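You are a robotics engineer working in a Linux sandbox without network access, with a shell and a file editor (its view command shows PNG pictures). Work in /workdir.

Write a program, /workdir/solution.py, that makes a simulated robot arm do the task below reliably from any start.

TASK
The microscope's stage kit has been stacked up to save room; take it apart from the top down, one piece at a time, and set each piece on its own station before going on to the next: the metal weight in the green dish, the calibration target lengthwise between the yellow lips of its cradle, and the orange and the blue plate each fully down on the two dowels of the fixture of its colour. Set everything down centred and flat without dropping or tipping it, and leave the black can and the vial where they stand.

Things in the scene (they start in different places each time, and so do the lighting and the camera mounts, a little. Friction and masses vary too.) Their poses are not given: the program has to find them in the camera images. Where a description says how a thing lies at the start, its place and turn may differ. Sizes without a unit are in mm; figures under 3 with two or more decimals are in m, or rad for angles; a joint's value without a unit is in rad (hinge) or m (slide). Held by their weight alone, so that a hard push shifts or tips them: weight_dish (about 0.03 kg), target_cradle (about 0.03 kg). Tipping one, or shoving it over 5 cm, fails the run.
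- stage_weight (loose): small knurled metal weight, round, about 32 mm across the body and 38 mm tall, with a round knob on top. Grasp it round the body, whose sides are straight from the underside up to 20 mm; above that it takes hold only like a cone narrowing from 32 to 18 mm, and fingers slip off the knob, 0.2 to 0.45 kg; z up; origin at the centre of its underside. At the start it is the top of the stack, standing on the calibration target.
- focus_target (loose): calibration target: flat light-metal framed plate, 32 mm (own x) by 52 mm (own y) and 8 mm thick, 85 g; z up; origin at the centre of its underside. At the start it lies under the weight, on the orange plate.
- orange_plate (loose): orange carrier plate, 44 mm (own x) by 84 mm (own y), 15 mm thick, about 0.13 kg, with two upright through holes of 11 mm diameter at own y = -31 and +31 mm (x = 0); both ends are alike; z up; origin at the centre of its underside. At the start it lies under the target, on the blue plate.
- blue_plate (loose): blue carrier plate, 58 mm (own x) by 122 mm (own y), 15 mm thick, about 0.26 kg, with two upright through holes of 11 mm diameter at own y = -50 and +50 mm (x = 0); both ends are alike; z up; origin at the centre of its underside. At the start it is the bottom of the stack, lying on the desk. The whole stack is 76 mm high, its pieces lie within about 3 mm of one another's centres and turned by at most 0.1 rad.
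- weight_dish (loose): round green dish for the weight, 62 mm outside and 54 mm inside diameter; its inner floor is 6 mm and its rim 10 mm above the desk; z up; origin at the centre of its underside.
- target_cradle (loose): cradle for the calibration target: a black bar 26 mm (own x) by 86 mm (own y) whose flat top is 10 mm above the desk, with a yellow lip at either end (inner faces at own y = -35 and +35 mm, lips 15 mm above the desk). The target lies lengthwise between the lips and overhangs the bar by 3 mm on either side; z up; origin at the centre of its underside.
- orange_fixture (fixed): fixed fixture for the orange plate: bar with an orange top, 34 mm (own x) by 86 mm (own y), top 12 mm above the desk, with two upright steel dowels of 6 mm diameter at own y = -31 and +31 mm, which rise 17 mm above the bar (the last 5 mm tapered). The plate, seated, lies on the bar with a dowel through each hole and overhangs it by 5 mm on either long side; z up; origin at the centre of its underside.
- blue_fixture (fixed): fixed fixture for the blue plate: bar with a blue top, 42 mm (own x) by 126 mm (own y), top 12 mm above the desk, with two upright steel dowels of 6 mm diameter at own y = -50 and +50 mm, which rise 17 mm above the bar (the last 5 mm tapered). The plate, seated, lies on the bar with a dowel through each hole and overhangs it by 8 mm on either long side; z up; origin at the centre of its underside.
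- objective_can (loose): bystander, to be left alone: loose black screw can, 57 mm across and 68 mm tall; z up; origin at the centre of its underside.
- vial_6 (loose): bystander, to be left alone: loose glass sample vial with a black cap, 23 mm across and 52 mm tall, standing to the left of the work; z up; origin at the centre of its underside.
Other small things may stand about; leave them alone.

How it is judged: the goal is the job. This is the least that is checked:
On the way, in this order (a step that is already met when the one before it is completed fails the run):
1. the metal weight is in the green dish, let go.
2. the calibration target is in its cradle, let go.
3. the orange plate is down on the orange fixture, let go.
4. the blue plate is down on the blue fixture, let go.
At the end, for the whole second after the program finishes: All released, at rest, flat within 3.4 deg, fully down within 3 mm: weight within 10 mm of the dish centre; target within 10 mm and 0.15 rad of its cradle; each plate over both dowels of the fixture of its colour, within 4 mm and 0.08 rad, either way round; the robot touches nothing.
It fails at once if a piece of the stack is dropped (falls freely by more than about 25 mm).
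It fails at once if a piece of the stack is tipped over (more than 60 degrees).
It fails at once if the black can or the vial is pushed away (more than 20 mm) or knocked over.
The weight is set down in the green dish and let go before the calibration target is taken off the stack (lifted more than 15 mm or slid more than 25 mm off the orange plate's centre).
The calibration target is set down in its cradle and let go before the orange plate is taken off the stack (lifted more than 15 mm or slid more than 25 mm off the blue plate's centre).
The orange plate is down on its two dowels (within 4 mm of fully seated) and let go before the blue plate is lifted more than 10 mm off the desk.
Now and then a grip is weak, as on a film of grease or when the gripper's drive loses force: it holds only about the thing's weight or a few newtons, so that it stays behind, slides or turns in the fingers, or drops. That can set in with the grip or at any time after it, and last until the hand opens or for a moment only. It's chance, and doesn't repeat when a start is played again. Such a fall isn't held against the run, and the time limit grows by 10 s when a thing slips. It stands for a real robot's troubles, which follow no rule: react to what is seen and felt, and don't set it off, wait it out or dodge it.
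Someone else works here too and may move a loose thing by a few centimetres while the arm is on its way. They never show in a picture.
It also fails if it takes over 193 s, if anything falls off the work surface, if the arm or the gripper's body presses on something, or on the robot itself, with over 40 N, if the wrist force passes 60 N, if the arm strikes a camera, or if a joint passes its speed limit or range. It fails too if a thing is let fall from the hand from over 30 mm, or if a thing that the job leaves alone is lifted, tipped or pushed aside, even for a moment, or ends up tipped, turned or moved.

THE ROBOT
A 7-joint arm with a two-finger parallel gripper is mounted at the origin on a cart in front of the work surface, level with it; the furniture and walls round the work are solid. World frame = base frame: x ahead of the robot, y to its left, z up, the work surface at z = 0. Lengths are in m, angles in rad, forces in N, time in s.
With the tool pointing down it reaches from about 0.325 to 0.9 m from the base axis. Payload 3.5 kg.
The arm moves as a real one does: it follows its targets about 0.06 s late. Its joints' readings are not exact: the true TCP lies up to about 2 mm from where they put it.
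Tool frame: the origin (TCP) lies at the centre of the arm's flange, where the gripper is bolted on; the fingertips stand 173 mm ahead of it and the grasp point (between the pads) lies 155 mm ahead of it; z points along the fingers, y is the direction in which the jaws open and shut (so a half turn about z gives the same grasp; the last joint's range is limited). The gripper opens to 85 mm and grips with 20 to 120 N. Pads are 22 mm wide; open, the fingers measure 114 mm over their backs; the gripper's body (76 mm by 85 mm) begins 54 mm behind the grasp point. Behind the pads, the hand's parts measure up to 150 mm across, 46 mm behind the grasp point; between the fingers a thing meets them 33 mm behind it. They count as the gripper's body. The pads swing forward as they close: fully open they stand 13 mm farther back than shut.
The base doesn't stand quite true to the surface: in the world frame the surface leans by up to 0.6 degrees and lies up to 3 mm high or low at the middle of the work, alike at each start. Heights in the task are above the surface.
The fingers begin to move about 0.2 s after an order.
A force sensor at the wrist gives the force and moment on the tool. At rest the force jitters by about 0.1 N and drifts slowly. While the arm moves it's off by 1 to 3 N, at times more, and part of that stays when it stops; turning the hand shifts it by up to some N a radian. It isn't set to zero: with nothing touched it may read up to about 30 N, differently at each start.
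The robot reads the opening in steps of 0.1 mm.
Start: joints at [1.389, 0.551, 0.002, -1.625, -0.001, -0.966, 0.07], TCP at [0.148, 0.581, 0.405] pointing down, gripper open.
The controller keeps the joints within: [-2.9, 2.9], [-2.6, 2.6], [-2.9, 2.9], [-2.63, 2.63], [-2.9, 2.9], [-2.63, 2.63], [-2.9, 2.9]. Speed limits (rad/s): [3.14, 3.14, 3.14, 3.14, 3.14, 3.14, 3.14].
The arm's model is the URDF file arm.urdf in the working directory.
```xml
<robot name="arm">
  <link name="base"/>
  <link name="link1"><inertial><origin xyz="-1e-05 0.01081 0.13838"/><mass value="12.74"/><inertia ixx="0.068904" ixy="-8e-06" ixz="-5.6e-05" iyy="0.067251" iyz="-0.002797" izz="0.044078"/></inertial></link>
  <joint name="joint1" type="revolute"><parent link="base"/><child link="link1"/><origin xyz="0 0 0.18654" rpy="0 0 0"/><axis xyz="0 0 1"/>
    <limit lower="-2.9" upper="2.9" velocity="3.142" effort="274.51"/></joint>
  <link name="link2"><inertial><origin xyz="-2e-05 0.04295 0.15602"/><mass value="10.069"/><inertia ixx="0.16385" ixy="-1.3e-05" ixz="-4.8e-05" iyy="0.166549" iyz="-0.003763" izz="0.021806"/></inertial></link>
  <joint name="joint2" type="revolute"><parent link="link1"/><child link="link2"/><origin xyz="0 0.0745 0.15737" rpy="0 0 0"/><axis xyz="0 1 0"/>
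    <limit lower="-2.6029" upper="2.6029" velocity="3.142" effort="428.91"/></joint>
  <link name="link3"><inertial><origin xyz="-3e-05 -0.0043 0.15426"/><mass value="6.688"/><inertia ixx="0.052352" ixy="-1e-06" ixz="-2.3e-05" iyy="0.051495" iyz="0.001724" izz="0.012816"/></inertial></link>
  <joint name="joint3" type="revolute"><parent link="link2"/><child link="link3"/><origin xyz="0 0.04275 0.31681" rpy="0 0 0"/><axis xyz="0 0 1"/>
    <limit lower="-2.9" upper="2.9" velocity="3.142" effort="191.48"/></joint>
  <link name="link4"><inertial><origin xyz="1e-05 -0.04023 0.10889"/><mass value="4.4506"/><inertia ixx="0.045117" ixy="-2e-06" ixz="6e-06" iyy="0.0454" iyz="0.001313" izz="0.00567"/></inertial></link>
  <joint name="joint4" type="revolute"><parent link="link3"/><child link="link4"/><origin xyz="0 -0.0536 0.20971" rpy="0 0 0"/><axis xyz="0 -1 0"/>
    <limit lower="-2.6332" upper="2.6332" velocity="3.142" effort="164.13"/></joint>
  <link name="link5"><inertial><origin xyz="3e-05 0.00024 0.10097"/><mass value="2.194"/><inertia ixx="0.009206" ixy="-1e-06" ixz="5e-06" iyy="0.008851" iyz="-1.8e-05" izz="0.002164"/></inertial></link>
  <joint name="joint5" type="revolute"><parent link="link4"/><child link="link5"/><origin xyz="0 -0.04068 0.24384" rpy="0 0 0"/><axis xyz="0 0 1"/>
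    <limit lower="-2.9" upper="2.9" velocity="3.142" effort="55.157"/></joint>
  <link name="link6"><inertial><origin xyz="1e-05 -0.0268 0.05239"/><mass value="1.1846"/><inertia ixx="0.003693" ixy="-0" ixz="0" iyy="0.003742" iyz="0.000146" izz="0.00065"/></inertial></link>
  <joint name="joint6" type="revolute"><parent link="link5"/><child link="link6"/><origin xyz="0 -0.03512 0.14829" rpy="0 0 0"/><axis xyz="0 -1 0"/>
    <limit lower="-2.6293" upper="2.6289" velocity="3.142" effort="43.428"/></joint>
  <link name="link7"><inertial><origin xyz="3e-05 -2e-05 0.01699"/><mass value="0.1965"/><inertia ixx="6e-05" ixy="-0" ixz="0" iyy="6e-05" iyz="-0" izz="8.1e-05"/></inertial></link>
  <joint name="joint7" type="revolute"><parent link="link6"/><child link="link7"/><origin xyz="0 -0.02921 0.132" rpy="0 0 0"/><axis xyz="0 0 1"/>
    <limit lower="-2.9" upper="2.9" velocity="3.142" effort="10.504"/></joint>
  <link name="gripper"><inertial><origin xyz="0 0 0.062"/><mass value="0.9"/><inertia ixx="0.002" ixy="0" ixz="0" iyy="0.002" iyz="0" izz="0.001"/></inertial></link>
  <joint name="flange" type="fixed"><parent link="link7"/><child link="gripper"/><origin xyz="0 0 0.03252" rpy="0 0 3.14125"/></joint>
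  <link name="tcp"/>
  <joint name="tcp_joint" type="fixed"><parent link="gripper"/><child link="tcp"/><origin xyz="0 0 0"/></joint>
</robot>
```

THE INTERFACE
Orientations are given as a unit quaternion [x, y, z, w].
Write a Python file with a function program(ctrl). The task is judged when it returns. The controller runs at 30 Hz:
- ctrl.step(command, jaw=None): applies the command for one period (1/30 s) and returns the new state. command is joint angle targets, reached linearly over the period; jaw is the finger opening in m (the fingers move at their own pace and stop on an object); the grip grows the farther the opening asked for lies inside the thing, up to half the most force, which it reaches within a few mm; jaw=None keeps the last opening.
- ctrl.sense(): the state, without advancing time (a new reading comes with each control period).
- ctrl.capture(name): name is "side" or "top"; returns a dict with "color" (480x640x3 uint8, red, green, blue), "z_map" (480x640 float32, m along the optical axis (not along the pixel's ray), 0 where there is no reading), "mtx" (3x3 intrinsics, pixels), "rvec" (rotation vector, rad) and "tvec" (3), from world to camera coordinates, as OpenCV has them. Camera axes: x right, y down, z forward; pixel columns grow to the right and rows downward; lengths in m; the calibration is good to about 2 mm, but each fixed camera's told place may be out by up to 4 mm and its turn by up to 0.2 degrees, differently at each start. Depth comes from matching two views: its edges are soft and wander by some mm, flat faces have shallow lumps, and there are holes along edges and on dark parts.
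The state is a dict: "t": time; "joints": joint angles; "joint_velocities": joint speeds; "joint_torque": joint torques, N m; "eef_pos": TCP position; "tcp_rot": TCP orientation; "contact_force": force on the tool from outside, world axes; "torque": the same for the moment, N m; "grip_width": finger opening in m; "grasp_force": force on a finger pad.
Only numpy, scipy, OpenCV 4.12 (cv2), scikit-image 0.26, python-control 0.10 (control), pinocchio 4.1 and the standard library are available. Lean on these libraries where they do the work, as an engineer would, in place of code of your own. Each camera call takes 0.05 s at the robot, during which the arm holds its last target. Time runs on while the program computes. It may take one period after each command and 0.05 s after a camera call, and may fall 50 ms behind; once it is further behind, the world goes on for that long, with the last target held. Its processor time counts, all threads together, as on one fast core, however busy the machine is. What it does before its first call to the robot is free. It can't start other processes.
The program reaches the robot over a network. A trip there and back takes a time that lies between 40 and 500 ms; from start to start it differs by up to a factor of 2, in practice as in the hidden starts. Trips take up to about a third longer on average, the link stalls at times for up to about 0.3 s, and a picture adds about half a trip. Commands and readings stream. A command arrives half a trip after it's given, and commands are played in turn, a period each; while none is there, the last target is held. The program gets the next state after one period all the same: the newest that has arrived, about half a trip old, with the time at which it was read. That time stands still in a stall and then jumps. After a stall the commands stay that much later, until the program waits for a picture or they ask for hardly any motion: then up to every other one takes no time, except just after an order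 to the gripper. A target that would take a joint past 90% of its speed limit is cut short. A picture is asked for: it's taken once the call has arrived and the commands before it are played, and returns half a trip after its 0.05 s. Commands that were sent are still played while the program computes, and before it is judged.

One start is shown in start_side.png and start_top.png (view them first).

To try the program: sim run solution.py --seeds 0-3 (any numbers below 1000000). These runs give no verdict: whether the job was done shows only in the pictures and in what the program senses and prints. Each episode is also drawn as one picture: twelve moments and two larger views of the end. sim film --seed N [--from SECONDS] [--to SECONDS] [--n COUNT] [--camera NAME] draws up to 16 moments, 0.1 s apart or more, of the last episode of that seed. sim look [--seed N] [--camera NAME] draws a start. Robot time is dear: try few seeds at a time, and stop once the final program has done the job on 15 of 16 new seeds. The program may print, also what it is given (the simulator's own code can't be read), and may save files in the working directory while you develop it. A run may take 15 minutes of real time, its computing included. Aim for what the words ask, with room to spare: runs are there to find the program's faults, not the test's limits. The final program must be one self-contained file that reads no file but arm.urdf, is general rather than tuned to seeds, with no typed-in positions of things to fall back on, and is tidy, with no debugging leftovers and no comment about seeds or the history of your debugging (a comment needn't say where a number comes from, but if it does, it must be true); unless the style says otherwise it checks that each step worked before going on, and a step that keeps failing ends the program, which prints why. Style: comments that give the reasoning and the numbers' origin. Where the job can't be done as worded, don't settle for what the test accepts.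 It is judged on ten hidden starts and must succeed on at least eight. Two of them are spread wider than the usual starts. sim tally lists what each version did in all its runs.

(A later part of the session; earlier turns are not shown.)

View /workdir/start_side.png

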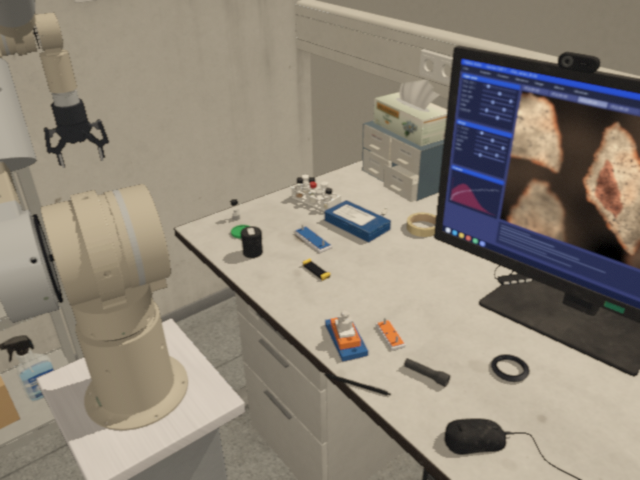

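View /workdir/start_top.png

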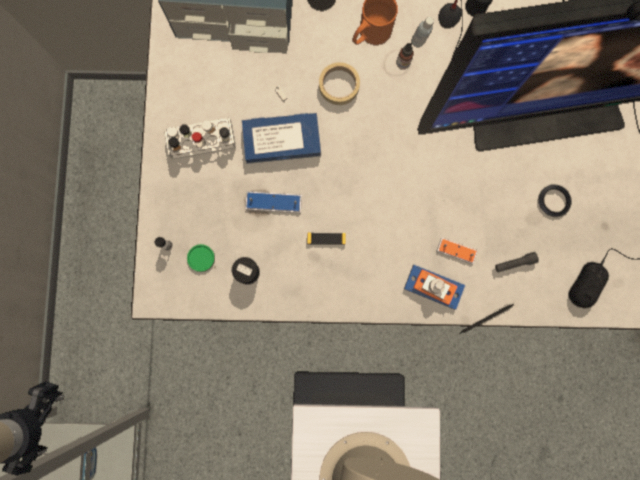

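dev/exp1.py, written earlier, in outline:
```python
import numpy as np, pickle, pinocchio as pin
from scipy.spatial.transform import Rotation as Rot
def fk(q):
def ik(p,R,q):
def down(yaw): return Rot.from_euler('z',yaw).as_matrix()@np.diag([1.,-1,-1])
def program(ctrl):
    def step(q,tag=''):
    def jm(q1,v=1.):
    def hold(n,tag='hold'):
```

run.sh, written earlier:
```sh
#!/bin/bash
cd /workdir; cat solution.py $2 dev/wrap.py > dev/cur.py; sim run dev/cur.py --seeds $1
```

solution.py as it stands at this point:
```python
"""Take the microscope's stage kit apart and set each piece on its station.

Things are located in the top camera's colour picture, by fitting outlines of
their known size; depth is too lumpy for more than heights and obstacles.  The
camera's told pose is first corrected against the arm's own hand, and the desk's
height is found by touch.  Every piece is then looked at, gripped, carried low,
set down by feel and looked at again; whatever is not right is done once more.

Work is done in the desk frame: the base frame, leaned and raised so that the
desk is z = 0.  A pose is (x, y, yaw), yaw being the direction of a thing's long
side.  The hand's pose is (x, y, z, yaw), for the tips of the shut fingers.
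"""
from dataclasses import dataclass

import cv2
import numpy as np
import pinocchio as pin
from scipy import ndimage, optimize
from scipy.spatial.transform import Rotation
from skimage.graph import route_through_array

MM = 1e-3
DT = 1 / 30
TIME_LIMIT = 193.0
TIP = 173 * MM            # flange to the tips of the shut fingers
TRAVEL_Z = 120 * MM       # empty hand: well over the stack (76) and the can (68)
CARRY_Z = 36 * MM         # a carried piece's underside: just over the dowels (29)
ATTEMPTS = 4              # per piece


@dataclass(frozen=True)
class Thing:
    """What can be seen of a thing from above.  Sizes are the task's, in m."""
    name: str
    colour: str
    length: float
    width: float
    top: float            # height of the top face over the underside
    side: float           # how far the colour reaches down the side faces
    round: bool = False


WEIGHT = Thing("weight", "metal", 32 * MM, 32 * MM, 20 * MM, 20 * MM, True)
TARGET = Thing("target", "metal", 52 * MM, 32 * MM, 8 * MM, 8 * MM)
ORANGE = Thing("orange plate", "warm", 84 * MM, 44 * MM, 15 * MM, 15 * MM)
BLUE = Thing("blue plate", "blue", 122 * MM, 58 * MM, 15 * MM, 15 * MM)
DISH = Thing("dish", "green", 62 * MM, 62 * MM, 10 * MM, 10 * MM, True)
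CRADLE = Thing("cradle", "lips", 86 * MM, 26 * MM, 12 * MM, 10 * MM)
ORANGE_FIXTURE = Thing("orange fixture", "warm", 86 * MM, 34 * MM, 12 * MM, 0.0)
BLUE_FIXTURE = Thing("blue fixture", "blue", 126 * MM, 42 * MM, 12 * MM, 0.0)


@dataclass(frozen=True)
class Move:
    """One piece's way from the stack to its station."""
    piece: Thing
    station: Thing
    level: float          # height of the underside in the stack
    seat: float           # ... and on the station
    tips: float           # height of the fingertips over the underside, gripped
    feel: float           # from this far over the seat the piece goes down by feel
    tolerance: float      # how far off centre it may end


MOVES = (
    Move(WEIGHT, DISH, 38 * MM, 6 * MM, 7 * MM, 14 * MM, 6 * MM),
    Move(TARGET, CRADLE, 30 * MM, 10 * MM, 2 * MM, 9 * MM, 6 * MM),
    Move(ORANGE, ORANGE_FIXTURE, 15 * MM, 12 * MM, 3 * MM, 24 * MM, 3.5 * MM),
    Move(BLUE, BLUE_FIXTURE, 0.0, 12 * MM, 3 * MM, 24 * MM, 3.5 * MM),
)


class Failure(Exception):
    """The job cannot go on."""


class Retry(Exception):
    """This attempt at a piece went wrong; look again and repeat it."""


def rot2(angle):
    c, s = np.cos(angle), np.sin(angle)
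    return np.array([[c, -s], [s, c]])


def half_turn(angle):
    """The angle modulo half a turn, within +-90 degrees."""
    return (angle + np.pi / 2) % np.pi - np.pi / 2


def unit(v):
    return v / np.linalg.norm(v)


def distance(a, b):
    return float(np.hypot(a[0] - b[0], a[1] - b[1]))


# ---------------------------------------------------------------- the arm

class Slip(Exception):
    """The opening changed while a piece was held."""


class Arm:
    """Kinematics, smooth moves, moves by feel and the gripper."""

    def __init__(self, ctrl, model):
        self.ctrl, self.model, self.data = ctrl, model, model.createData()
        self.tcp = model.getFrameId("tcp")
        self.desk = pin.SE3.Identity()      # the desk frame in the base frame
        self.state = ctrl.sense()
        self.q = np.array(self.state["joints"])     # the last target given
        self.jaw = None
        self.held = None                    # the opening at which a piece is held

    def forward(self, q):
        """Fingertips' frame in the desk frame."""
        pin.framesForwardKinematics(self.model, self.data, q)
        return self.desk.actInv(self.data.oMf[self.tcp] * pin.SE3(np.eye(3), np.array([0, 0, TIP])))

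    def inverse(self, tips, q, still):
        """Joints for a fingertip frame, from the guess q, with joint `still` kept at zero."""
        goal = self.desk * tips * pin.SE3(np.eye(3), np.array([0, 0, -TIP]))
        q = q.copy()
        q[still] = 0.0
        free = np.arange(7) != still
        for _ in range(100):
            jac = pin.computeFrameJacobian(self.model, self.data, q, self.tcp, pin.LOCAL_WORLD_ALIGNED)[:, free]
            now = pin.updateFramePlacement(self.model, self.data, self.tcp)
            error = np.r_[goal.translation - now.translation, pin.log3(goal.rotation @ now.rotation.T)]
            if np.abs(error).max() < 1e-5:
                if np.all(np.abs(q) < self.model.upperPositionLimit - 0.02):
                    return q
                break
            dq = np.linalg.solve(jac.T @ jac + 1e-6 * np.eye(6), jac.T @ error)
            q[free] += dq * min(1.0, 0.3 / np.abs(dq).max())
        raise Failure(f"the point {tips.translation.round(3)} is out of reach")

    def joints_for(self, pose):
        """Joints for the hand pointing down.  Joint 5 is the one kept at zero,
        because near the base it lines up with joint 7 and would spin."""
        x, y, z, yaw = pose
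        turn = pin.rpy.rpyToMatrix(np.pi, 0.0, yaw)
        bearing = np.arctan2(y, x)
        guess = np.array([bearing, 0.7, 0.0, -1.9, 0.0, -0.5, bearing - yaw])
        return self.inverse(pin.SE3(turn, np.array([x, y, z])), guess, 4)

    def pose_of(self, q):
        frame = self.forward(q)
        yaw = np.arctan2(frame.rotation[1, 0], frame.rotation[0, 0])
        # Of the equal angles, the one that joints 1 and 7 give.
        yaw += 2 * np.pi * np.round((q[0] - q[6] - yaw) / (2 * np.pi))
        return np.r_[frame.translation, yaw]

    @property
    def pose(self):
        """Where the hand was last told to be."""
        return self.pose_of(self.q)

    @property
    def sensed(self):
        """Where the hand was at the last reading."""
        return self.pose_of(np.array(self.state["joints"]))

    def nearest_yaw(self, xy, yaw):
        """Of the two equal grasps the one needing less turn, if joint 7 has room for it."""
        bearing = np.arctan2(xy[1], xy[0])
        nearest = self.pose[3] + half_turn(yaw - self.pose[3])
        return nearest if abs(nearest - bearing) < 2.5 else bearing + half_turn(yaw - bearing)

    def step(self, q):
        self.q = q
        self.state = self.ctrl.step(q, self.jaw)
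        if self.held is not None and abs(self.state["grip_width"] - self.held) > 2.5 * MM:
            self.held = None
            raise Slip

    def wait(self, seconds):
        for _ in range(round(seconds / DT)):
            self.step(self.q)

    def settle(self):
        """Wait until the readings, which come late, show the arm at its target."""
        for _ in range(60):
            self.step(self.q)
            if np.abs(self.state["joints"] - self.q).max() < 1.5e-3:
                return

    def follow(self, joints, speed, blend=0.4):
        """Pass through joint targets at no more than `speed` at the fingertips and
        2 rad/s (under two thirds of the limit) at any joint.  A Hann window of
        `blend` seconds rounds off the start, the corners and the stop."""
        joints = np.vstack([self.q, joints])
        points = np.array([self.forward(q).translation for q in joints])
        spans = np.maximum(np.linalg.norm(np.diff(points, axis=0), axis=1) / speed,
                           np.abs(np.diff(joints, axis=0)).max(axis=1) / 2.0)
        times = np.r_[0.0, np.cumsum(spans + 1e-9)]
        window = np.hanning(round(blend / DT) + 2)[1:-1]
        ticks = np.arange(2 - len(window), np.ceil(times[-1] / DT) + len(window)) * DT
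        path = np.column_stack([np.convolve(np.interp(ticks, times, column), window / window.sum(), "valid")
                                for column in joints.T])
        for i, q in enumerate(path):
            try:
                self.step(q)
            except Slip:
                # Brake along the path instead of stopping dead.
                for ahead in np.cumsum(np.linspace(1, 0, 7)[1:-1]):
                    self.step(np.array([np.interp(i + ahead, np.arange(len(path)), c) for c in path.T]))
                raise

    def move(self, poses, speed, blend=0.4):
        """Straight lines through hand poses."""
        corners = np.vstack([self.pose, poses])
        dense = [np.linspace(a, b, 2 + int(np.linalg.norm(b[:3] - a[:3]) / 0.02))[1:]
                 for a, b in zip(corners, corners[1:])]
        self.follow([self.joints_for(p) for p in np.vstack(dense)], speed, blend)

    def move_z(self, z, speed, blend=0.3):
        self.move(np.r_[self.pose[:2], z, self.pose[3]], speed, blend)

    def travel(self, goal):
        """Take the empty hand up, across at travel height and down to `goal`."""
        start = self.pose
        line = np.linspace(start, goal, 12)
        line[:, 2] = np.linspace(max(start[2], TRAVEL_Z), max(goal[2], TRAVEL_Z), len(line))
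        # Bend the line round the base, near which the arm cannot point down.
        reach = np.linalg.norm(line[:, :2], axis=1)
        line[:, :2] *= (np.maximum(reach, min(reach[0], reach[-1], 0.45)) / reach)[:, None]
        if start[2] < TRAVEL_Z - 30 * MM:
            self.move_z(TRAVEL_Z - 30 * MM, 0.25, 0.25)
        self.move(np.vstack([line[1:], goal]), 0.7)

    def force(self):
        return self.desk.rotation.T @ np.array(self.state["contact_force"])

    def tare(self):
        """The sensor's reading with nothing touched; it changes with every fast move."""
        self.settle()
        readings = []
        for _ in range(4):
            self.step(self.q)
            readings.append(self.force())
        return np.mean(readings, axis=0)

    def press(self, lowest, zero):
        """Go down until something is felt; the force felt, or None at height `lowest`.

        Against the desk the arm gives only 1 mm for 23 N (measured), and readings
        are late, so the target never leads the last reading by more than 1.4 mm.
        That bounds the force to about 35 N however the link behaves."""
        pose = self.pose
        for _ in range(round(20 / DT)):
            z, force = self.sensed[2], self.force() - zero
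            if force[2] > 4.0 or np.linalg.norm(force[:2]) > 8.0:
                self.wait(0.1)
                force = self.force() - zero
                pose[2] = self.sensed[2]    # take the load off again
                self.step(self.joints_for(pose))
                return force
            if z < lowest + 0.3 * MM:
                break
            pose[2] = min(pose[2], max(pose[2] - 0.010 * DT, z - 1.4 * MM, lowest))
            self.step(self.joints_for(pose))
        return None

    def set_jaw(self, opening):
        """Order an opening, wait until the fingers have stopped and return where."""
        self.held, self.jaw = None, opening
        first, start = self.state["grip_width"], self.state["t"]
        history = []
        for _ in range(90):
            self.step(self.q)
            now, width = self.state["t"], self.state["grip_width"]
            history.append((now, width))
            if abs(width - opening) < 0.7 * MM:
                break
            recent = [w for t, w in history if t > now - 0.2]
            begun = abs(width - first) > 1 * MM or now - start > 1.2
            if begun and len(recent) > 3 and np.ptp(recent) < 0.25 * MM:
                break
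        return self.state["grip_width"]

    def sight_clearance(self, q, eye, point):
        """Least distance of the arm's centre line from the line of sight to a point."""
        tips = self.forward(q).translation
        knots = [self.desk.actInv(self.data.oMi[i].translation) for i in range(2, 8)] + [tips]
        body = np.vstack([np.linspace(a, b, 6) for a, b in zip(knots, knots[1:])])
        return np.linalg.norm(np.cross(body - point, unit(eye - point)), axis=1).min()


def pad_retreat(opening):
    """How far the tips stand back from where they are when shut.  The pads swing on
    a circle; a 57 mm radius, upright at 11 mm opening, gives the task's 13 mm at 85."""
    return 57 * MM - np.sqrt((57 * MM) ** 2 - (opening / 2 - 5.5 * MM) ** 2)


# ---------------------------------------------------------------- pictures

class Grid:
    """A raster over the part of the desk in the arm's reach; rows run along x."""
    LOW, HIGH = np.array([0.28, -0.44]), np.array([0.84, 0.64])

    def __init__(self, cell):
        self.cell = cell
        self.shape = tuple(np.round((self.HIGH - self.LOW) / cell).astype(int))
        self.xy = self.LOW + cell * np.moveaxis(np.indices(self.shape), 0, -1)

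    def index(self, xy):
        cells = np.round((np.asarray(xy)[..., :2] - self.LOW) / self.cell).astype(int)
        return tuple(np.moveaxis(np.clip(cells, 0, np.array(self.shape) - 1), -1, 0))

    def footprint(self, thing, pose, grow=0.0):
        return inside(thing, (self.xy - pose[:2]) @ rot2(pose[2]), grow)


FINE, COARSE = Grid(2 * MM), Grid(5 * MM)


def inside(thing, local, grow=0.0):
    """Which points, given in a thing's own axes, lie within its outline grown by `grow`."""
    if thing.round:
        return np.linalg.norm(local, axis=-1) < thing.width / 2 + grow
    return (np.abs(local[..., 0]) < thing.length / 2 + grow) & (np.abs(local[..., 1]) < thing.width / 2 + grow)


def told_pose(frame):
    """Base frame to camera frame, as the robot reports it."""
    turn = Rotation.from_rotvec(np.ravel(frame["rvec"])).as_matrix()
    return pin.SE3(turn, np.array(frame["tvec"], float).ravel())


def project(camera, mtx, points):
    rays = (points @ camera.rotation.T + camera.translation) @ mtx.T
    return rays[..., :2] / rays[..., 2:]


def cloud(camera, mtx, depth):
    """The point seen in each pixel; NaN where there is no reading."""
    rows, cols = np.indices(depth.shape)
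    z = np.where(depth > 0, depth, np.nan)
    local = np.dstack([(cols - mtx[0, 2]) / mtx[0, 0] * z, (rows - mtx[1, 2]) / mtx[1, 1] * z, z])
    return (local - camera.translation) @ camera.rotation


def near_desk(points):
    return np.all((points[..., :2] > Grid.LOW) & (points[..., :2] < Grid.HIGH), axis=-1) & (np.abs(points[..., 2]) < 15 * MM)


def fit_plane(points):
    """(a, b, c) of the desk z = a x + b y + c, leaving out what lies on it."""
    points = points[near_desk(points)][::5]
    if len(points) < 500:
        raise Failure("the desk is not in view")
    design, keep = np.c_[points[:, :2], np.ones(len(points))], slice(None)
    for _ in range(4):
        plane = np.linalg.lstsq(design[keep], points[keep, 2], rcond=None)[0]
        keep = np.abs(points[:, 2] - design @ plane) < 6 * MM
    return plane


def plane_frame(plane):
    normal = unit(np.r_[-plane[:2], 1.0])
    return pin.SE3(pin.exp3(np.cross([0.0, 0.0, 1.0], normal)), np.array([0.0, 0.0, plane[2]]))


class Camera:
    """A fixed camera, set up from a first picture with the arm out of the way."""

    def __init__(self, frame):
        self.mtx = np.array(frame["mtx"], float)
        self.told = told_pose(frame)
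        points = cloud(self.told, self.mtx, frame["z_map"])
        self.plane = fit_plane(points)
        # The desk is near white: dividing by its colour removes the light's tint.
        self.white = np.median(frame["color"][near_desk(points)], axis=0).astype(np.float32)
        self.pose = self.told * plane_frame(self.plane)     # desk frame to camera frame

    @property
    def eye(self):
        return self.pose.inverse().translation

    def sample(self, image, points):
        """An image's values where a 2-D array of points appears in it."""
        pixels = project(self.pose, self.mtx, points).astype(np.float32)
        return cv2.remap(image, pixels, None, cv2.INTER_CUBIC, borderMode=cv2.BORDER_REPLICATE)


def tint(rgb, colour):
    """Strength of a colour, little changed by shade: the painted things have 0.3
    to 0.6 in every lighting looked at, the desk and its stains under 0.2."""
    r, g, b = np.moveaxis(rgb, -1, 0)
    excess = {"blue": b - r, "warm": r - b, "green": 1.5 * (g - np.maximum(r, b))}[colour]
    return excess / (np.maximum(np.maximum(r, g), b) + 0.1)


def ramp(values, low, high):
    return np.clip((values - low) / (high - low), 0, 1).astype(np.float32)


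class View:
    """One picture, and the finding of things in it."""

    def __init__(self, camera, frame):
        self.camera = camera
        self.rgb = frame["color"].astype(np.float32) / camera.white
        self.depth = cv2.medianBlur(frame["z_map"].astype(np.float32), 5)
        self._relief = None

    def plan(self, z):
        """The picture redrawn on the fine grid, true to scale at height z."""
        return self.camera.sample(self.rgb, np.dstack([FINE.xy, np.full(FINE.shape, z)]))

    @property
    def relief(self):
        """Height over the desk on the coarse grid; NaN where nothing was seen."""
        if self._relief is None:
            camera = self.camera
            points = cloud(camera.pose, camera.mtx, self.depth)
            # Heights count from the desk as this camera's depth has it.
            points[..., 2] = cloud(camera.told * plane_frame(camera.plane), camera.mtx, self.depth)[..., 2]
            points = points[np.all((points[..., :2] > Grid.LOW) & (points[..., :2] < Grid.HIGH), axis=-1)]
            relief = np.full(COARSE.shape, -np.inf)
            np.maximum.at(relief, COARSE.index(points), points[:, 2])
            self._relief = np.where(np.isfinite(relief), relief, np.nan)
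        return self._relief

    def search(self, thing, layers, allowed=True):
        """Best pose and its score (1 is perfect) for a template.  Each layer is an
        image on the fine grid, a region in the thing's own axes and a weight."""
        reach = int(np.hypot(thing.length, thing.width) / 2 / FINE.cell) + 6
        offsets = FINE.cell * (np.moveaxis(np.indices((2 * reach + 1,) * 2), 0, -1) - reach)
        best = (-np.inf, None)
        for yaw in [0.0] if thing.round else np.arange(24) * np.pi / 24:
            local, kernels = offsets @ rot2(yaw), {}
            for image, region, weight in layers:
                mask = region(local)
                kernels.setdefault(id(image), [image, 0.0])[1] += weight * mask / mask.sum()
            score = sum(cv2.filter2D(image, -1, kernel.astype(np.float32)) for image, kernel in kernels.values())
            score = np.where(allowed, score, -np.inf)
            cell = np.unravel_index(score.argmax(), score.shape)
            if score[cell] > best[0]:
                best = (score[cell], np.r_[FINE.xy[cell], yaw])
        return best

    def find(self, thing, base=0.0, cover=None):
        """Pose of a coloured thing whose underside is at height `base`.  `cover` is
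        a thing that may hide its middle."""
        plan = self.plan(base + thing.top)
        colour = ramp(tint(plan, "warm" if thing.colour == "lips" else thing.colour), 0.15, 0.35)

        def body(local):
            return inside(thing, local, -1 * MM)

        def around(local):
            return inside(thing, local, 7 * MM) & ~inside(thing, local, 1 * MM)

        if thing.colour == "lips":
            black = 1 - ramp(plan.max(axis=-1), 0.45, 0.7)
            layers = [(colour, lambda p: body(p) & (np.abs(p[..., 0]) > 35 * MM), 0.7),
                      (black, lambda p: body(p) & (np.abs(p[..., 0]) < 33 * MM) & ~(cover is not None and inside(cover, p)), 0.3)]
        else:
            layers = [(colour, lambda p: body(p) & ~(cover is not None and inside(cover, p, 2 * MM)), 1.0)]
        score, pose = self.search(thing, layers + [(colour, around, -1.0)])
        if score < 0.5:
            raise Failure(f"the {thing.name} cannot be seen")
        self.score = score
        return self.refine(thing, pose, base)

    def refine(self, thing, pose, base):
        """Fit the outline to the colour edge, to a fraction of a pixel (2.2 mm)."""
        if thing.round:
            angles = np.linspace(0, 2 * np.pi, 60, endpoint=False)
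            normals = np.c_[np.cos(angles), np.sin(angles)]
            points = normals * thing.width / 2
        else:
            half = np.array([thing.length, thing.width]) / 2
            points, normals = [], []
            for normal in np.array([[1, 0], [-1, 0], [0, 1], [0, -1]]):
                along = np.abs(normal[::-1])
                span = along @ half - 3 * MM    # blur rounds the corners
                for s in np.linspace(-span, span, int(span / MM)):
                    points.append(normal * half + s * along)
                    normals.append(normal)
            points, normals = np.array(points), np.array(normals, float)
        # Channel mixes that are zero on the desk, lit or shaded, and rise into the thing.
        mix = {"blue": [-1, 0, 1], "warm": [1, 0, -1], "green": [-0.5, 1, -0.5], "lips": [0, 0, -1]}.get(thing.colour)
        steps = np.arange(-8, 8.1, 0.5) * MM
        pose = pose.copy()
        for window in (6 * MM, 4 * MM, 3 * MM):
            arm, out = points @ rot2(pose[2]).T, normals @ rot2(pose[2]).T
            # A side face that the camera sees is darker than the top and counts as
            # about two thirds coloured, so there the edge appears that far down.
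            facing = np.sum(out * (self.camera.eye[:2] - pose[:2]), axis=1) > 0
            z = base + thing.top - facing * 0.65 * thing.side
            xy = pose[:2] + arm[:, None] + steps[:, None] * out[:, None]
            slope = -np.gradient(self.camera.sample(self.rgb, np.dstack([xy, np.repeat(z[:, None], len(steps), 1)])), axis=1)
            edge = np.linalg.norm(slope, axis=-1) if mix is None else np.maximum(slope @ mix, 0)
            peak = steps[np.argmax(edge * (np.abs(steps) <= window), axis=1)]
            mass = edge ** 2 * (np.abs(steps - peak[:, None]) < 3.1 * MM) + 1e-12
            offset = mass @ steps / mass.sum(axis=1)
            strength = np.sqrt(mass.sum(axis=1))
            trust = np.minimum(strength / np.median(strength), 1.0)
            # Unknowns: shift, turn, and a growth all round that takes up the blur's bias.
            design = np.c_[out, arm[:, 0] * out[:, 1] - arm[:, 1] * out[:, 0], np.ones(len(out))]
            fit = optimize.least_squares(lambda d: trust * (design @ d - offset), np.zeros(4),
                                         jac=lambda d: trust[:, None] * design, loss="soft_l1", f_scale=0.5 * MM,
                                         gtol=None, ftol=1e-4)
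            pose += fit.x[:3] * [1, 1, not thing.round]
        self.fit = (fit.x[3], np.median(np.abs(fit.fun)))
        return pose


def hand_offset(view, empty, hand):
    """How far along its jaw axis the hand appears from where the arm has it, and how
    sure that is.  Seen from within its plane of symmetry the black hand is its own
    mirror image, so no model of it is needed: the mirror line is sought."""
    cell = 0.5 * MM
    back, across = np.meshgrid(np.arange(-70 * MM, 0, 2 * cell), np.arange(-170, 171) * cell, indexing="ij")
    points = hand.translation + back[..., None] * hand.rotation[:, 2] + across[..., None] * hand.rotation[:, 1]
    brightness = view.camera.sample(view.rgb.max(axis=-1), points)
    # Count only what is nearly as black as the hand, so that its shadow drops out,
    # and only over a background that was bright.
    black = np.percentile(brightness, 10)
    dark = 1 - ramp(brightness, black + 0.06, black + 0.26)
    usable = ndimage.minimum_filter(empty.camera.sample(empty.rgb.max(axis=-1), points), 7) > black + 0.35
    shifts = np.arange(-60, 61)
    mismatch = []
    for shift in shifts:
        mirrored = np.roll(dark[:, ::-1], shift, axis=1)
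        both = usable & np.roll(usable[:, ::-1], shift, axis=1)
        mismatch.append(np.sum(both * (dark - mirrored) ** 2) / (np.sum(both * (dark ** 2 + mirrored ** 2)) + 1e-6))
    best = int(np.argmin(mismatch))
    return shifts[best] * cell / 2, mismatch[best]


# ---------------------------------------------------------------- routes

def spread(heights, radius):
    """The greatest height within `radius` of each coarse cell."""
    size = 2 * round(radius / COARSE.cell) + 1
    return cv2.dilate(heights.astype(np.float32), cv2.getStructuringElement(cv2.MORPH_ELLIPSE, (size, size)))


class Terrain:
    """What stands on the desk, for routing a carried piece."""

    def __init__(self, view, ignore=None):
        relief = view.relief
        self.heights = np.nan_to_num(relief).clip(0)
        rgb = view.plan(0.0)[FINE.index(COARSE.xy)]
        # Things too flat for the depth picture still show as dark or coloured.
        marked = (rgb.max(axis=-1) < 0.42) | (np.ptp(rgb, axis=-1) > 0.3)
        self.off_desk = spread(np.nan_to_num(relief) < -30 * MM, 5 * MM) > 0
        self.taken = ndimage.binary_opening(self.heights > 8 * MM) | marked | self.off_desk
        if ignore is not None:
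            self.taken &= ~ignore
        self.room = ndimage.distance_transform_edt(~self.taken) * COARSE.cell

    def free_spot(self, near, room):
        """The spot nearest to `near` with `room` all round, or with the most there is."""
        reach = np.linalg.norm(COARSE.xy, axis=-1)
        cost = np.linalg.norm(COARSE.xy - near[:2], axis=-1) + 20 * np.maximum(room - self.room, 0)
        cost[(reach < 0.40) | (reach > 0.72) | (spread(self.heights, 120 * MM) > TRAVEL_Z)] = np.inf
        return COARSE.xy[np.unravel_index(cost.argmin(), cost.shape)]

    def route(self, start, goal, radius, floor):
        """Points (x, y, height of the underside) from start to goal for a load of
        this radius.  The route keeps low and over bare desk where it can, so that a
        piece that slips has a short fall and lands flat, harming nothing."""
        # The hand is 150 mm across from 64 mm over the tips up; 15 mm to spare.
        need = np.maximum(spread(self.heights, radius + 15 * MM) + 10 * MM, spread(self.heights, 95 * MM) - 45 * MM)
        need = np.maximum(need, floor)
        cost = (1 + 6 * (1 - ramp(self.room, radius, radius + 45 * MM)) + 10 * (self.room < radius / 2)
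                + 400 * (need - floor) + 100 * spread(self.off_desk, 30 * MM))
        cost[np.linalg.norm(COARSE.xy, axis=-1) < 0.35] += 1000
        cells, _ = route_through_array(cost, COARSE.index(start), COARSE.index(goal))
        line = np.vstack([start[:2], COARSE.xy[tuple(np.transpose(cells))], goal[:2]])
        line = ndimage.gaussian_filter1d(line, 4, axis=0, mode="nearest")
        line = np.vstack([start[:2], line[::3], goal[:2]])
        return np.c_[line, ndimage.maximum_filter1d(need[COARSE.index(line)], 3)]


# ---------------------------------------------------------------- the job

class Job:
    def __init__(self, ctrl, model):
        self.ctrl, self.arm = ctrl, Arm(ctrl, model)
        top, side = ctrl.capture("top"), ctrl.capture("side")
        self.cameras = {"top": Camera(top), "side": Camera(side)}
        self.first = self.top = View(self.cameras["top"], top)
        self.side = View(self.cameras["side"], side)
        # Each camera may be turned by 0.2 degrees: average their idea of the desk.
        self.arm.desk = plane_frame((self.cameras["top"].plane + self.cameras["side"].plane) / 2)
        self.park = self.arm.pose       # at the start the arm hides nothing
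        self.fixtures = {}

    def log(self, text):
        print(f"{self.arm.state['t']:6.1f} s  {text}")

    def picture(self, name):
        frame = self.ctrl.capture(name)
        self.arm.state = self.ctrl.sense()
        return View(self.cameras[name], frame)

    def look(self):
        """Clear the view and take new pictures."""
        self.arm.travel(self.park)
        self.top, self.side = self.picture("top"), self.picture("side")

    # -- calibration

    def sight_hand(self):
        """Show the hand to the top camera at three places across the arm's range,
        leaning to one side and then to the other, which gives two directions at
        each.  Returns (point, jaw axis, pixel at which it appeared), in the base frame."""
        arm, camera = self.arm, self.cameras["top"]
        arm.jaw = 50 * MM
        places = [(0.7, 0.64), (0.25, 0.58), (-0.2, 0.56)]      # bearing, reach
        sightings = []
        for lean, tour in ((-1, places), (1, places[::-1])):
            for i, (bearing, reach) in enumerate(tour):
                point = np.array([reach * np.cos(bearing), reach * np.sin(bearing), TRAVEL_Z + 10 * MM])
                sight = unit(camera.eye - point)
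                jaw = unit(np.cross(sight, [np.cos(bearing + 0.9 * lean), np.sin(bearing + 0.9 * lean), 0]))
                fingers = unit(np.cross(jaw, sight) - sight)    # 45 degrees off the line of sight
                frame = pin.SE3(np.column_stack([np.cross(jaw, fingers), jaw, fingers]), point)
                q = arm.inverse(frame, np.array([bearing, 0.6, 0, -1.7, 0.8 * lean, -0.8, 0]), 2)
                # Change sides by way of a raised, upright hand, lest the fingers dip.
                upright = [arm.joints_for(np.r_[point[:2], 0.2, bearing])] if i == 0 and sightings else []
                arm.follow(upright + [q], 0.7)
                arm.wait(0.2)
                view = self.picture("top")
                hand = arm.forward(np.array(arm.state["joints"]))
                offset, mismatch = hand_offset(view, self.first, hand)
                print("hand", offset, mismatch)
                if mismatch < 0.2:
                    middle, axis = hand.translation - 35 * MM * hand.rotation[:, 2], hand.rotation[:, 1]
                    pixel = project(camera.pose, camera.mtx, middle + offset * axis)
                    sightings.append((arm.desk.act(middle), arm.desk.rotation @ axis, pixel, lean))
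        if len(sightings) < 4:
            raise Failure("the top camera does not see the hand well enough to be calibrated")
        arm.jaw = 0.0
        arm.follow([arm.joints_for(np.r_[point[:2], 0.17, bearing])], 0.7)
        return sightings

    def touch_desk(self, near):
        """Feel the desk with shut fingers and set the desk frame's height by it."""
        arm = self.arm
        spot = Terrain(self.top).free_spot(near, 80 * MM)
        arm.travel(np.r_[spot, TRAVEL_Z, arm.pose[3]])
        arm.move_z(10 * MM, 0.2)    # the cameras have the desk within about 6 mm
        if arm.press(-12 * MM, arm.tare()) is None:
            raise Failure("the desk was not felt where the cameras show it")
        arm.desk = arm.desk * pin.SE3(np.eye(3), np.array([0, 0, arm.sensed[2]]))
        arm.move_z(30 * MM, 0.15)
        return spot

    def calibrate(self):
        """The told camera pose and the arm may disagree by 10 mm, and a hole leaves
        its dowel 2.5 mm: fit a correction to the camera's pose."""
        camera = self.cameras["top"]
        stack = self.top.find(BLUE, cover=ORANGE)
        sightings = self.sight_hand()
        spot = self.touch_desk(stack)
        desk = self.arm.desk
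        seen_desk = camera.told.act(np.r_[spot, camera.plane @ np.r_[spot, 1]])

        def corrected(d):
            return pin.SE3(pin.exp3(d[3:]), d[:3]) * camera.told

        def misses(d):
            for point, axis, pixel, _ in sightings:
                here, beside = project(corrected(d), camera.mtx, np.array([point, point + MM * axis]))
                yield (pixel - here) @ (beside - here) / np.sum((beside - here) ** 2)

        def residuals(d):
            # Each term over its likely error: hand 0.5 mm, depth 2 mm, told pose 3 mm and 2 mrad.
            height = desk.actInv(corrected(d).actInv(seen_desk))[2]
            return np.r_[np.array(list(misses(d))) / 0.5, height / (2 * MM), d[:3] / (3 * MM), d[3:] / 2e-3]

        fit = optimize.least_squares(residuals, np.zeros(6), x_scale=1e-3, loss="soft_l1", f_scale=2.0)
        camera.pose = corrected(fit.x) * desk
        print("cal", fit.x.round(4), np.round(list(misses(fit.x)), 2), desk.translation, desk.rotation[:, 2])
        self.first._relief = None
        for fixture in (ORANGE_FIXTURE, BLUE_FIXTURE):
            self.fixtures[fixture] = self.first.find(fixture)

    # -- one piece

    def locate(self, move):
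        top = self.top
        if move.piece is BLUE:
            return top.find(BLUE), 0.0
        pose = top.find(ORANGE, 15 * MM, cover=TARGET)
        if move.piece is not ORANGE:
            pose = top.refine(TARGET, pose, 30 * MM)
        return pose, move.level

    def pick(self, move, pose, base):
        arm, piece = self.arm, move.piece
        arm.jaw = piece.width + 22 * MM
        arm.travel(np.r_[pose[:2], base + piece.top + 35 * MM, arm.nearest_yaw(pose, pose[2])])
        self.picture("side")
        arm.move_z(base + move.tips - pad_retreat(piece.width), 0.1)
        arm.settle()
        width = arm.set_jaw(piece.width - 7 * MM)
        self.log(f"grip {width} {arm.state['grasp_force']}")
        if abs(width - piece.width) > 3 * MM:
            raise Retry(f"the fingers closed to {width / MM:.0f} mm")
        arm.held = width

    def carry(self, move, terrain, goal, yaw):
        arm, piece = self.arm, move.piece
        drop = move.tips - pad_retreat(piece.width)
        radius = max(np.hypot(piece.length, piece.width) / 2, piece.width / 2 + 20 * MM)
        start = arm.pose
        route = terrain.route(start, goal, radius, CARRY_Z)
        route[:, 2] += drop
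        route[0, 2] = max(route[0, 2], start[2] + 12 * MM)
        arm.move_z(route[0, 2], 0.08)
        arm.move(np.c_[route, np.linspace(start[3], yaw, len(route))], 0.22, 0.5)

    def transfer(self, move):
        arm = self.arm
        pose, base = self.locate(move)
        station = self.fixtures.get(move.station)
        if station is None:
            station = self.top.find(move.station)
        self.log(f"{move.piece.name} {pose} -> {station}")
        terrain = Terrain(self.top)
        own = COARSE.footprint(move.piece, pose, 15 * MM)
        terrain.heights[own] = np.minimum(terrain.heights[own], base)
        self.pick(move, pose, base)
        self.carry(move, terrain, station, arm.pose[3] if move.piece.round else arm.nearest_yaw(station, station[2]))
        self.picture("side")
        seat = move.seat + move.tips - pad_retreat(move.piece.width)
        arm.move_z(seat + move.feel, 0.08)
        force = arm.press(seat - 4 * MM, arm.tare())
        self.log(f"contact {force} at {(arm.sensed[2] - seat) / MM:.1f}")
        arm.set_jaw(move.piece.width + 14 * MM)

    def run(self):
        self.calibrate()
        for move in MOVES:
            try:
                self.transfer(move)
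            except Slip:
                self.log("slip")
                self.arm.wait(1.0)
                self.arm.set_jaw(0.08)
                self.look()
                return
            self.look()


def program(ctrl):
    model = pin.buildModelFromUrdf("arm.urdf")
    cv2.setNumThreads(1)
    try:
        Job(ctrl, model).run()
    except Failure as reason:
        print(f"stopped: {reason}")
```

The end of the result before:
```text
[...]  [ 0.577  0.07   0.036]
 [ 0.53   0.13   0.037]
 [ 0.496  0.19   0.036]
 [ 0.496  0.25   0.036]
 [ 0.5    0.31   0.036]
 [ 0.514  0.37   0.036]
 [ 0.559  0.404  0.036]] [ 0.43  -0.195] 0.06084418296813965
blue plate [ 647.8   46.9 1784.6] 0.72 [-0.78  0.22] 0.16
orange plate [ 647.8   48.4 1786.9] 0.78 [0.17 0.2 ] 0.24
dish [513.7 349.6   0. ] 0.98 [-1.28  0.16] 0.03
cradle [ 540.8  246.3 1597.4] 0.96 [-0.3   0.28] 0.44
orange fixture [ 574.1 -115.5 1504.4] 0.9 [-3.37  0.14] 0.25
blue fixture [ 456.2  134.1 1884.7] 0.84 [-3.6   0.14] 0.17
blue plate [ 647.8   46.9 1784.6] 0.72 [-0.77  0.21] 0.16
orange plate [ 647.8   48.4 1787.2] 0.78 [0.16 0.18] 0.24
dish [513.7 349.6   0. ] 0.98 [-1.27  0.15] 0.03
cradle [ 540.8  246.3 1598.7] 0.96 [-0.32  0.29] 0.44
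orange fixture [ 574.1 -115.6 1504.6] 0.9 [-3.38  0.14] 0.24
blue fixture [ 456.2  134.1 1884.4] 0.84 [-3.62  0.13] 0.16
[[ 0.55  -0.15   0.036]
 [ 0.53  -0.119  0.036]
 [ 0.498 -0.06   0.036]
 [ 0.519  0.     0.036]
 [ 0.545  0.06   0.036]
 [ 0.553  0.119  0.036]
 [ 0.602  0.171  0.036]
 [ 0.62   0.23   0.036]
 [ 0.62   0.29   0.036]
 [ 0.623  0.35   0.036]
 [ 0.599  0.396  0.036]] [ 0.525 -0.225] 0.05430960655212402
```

```bash
cd /workdir; sed -i 's/"warm", 86 \* MM, 34 \* MM, 12/"warm", 80 * MM, 28 * MM, 12/; s/"blue", 126 \* MM, 42 \* MM, 12/"blue", 120 * MM, 36 * MM, 12/' solution.py; time dev/run.sh 0-1
```

```text
seed 0: stopped at 22.65 s: the program stopped with an error, or used up its computing time (22.65 s, 1.02 s of it while the program computed)
  peaks (forces smoothed over 0.04 s; joint_speed as a share of its limit): {'wrist_N': 19.81, 'joint_speed': 0.64}
  printed:
    Traceback (most recent call last):
      File "/workdir/dev/cur.py", line 780, in program
        try: _program(C())
             ~~~~~~~~^^^^^
      File "/workdir/dev/cur.py", line 761, in program
        Job(ctrl, model).run()
        ~~~~~~~~~~~~~~~~~~~~^^
      File "/workdir/dev/cur.py", line 747, in run
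        self.transfer(move)
        ~~~~~~~~~~~~~^^^^^^
      File "/workdir/dev/cur.py", line 734, in transfer
        self.pick(move, pose, base)
        ~~~~~~~~~^^^^^^^^^^^^^^^^^^
      File "/workdir/dev/cur.py", line 710, in pick
        raise Retry(f"the fingers closed to {width / MM:.0f} mm")
    program.Retry: the fingers closed to 29 mm
    hand 0.00125 0.026862942
    hand 0.002 0.02821252
    hand 0.002 0.038408417
    hand -0.0022500000000000003 0.04427663
    hand -0.00425 0.018320844
    hand -0.006 0.8223826
    cal [ 0.0006 -0.0027 -0.0042  0.0013 -0.0001  0.0031] [ 0.51 -0.01 -0.6  -0.01 -0.54] [-5.22649821e-06 -2.68208850e-06 -4.24618438e-03] [-0.00619529 -0.00317925  0.99997576]
      18.2 s  weight [ 0.53750716 -0.16180415  2.21086551] -> [0.56462392 0.36523355 0.        ]
      22.6 s  grip 0.028704 59.98166187710012
    record 3
seed 1: stopped at 25.24 s: the program stopped with an error, or used up its computing time (25.24 s, 0.97 s of it while the program computed)
  peaks (forces smoothed over 0.04 s; joint_speed as a share of its limit): {'wrist_N': 12.89, 'joint_speed': 0.64}
  printed:
    Traceback (most recent call last):
      File "/workdir/dev/cur.py", line 780, in program
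        try: _program(C())
             ~~~~~~~~^^^^^
      File "/workdir/dev/cur.py", line 761, in program
        Job(ctrl, model).run()
        ~~~~~~~~~~~~~~~~~~~~^^
      File "/workdir/dev/cur.py", line 747, in run
        self.transfer(move)
        ~~~~~~~~~~~~~^^^^^^
      File "/workdir/dev/cur.py", line 734, in transfer
        self.pick(move, pose, base)
        ~~~~~~~~~^^^^^^^^^^^^^^^^^^
      File "/workdir/dev/cur.py", line 710, in pick
        raise Retry(f"the fingers closed to {width / MM:.0f} mm")
    program.Retry: the fingers closed to 29 mm
    hand 0.00425 0.019311992
    hand 0.0022500000000000003 0.011848985
    hand 0.0 0.009240274
    hand 0.0045000000000000005 0.029259786
    hand 0.00275 0.031192727
    hand -0.0105 0.71501356
    cal [-0.0022  0.0008 -0.0042 -0.0004 -0.0014  0.0017] [ 0.2  -0.14 -0.17  0.29 -0.4 ] [ 1.60443948e-05  6.34849853e-06 -4.89912478e-03] [-0.00719419 -0.00284662  0.99997007]
      20.6 s  weight [0.65256274 0.04401937 1.80527756] -> [0.51537949 0.3456815  0.        ]
      25.1 s  grip 0.028704 59.84024608042091
    record 4
seed 0 drawn, picture: /workdir/pics/film_5_0.png
seed 1 drawn, picture: /workdir/pics/film_5_1.png
2 run

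real	0m36.819s
user	0m0.028s
sys	0m0.010s
```

```bash
cd /workdir; cat > dev/a3.py <<'E'
import sys,pickle; sys.path.insert(0,'.')
from solution import *
r=pickle.load(open('data/r3.pkl','rb'))
for q,j,s in r['steps'][-26:]: print(round(s['t'],2),j,s['grip_width'],round(s['grasp_force'],1),s['contact_force'].round(1))
P=[f['color'][60:380,120:560,::-1] for n,f,s in r['pics'] if n=='top'][1:7]
sd=r['pics'][-1][1]['color'][100:420,120:560,::-1]
cv2.imwrite('pics/m.png',np.vstack([np.hstack(P[:3]),np.hstack(P[3:]),np.hstack([sd,sd*0,sd*0])]))
E
python dev/a3.py
```

View /workdir/pics/m.png

View /workdir/pics/film_5_0.png

```text
21.75 0.054 0.053958 0.0 [  9.   11.3 -25.8]
21.79 0.054 0.053958 0.0 [  9.1  11.  -25.6]
21.82 0.054 0.053958 0.0 [  9.4  10.7 -25.8]
21.85 0.054 0.053958 0.0 [  9.4  10.6 -25.1]
21.88 0.054 0.053958 0.0 [  9.1  10.2 -24.8]
21.93 0.025 0.053958 0.0 [  9.3  10.5 -24.6]
21.96 0.025 0.053958 0.0 [  9.   10.6 -25.2]
21.98 0.025 0.053958 0.0 [  8.6  10.3 -25.2]
22.02 0.025 0.053958 0.0 [  9.   10.4 -25.3]
22.06 0.025 0.053958 0.0 [  9.   10.4 -25. ]
22.09 0.025 0.053958 0.0 [  8.9  10.3 -25.1]
22.12 0.025 0.053958 0.0 [  8.8  10.3 -25.2]
22.16 0.025 0.053958 0.0 [  8.8  10.4 -25.4]
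22.18 0.025 0.053958 0.0 [  8.9  10.4 -25.4]
22.22 0.025 0.053958 0.0 [  8.9  10.3 -25.2]
22.25 0.025 0.051612 0.0 [  8.8  10.3 -25.4]
22.28 0.025 0.046919999999999996 0.0 [  9.   10.4 -25.5]
22.32 0.025 0.041951999999999996 0.0 [  8.9  10.5 -25.3]
22.36 0.025 0.035741999999999996 0.0 [  8.8  10.5 -25.3]
22.38 0.025 0.032015999999999996 0.0 [  8.9  10.4 -25.4]
22.43 0.025 0.028704 59.3 [ 10.2   9.9 -27.1]
22.46 0.025 0.028704 60.8 [  7.5  12.1 -15.7]
22.49 0.025 0.028704 59.9 [  8.2  10.6 -22.2]
22.52 0.025 0.028704 59.8 [  9.1  10.8 -23.4]
22.56 0.025 0.028704 60.1 [  8.6  11.  -19.9]
22.58 0.025 0.028704 60.0 [  8.9  11.  -22.2]
```

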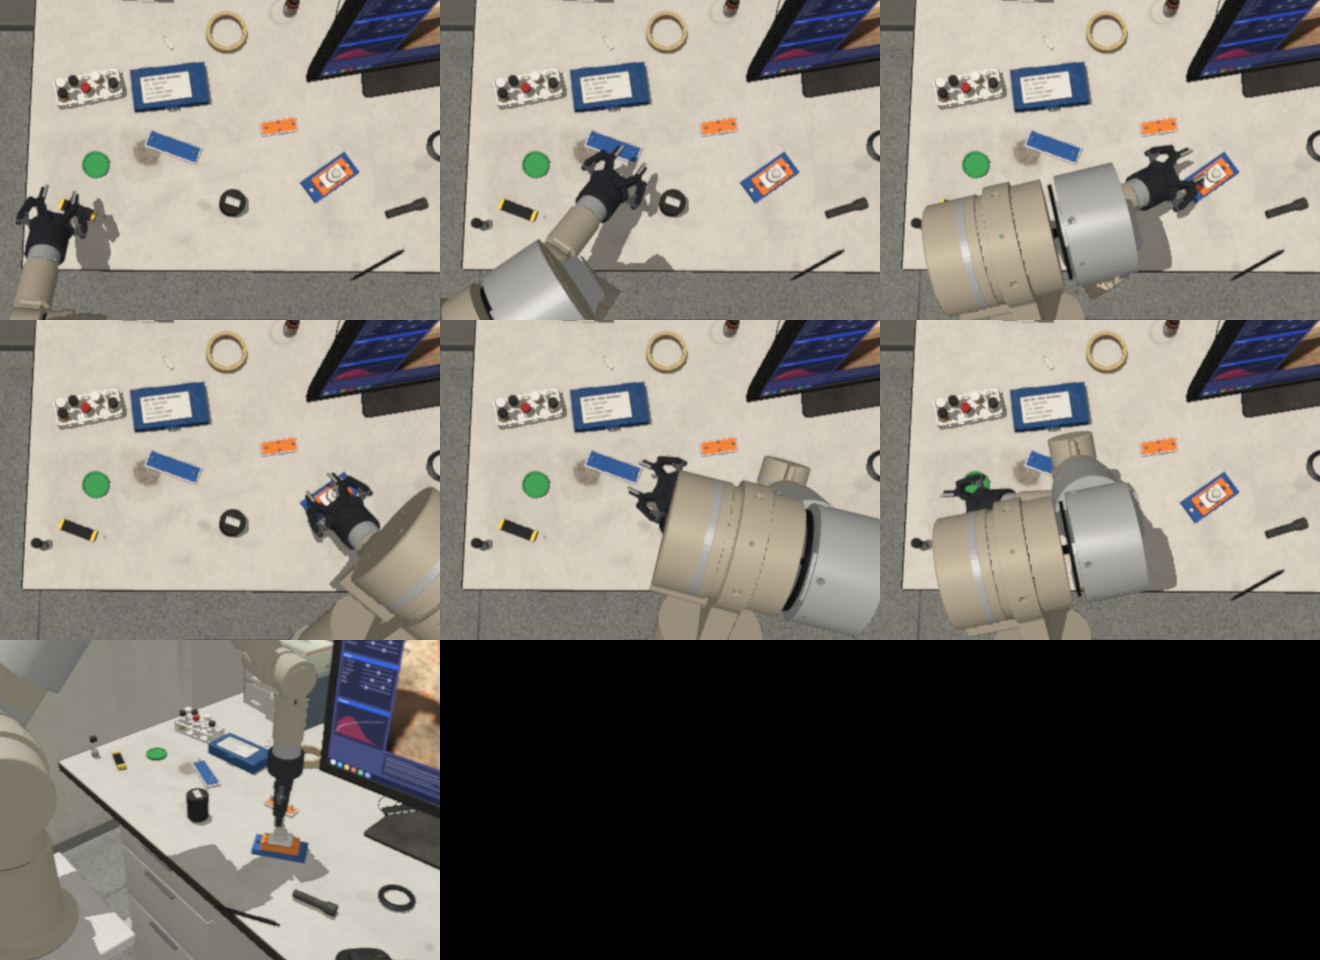

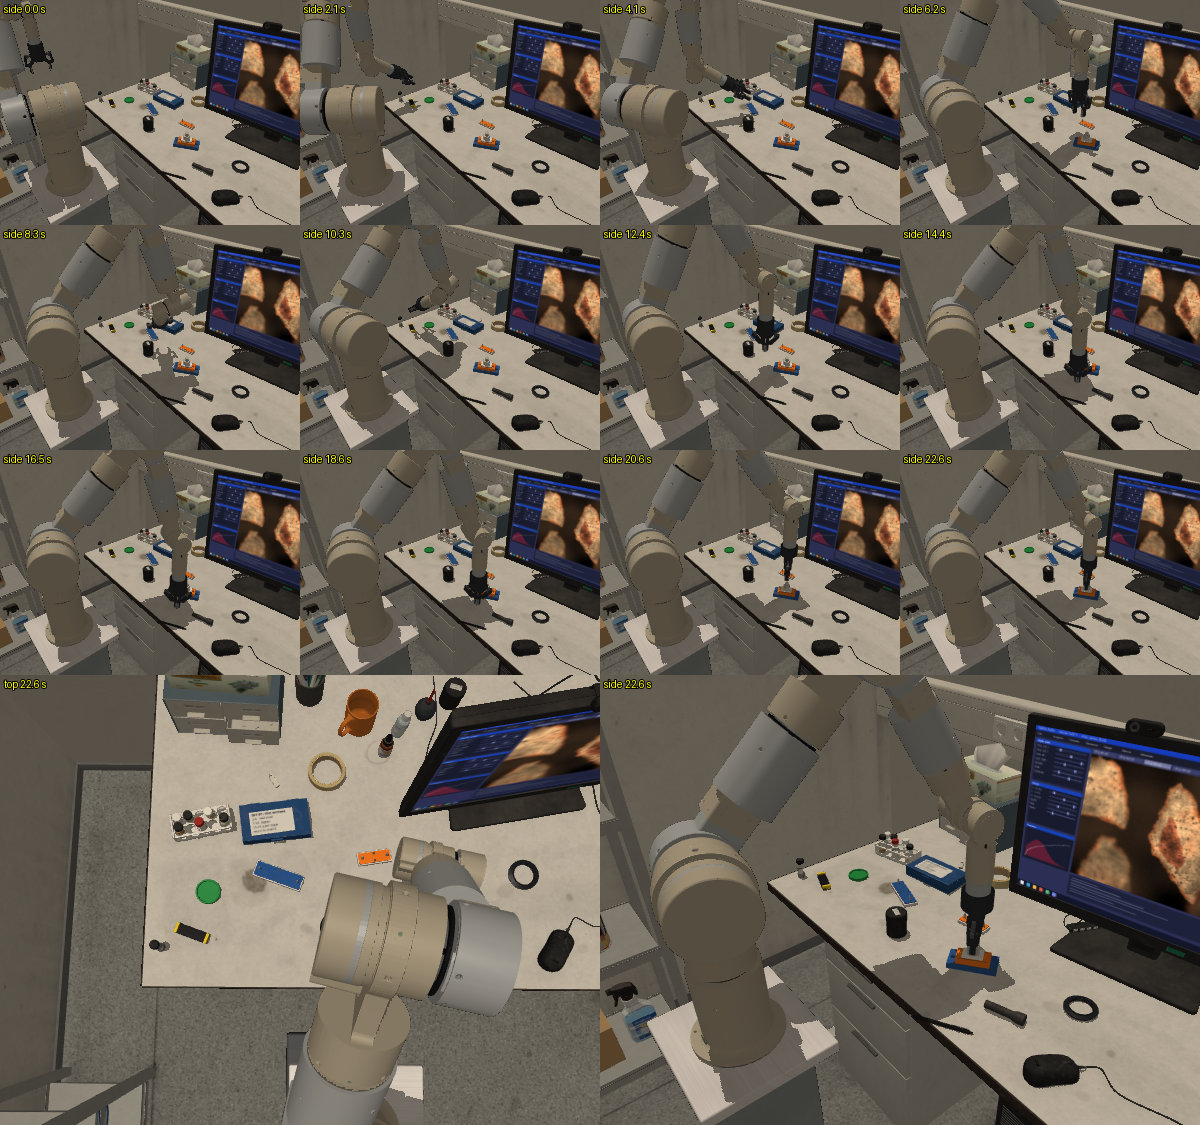

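```bash
cd /workdir; cat > dev/a4.py <<'E'
import sys,pickle; sys.path.insert(0,'.')
from solution import *
np.set_printoptions(precision=2,suppress=True,linewidth=150)
class C:
    def sense(s): return {'joints':np.zeros(7)}
m=pin.buildModelFromUrdf('arm.urdf');arm=Arm(C(),m);eye=np.array([.325,.13,1.35])
import exp1
for lean,q3 in ((-.9,0),(.9,0),(.7,.5),(.9,.5),(.7,.8),(.5,0)):
  for bearing,reach in [(0.62, 0.64), (0.22, 0.60), (-0.2, 0.58)]:
    point = np.array([reach * np.cos(bearing), reach * np.sin(bearing), .13])
    sight = unit(eye - point)
    jaw = unit(np.cross(sight, [np.cos(bearing + lean), np.sin(bearing + lean), 0]))
    f = unit(np.cross(jaw, sight) - sight)
    q=exp1.ik(point,np.column_stack([np.cross(jaw, f), jaw, f]),np.array([bearing,.6,q3,-1.7,np.sign(lean),-.8,0]))
    arm.forward(q);E=arm.data.oMi[4];P=np.array([E.act(np.array([0,y,0])) for y in np.linspace(-.07,.12,10)])
    print(lean,q3,q,np.linalg.norm(np.cross(P-(point-.05*f),sight),axis=1).min().round(3),E.translation)
E
PYTHONPATH=dev python dev/a4.py
```

```text
Traceback (most recent call last):
  File "/workdir/dev/a4.py", line 2, in <module>
    from solution import *
  File "/workdir/solution.py", line 15, in <module>
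    import cv2
ModuleNotFoundError: No module named 'cv2'
```

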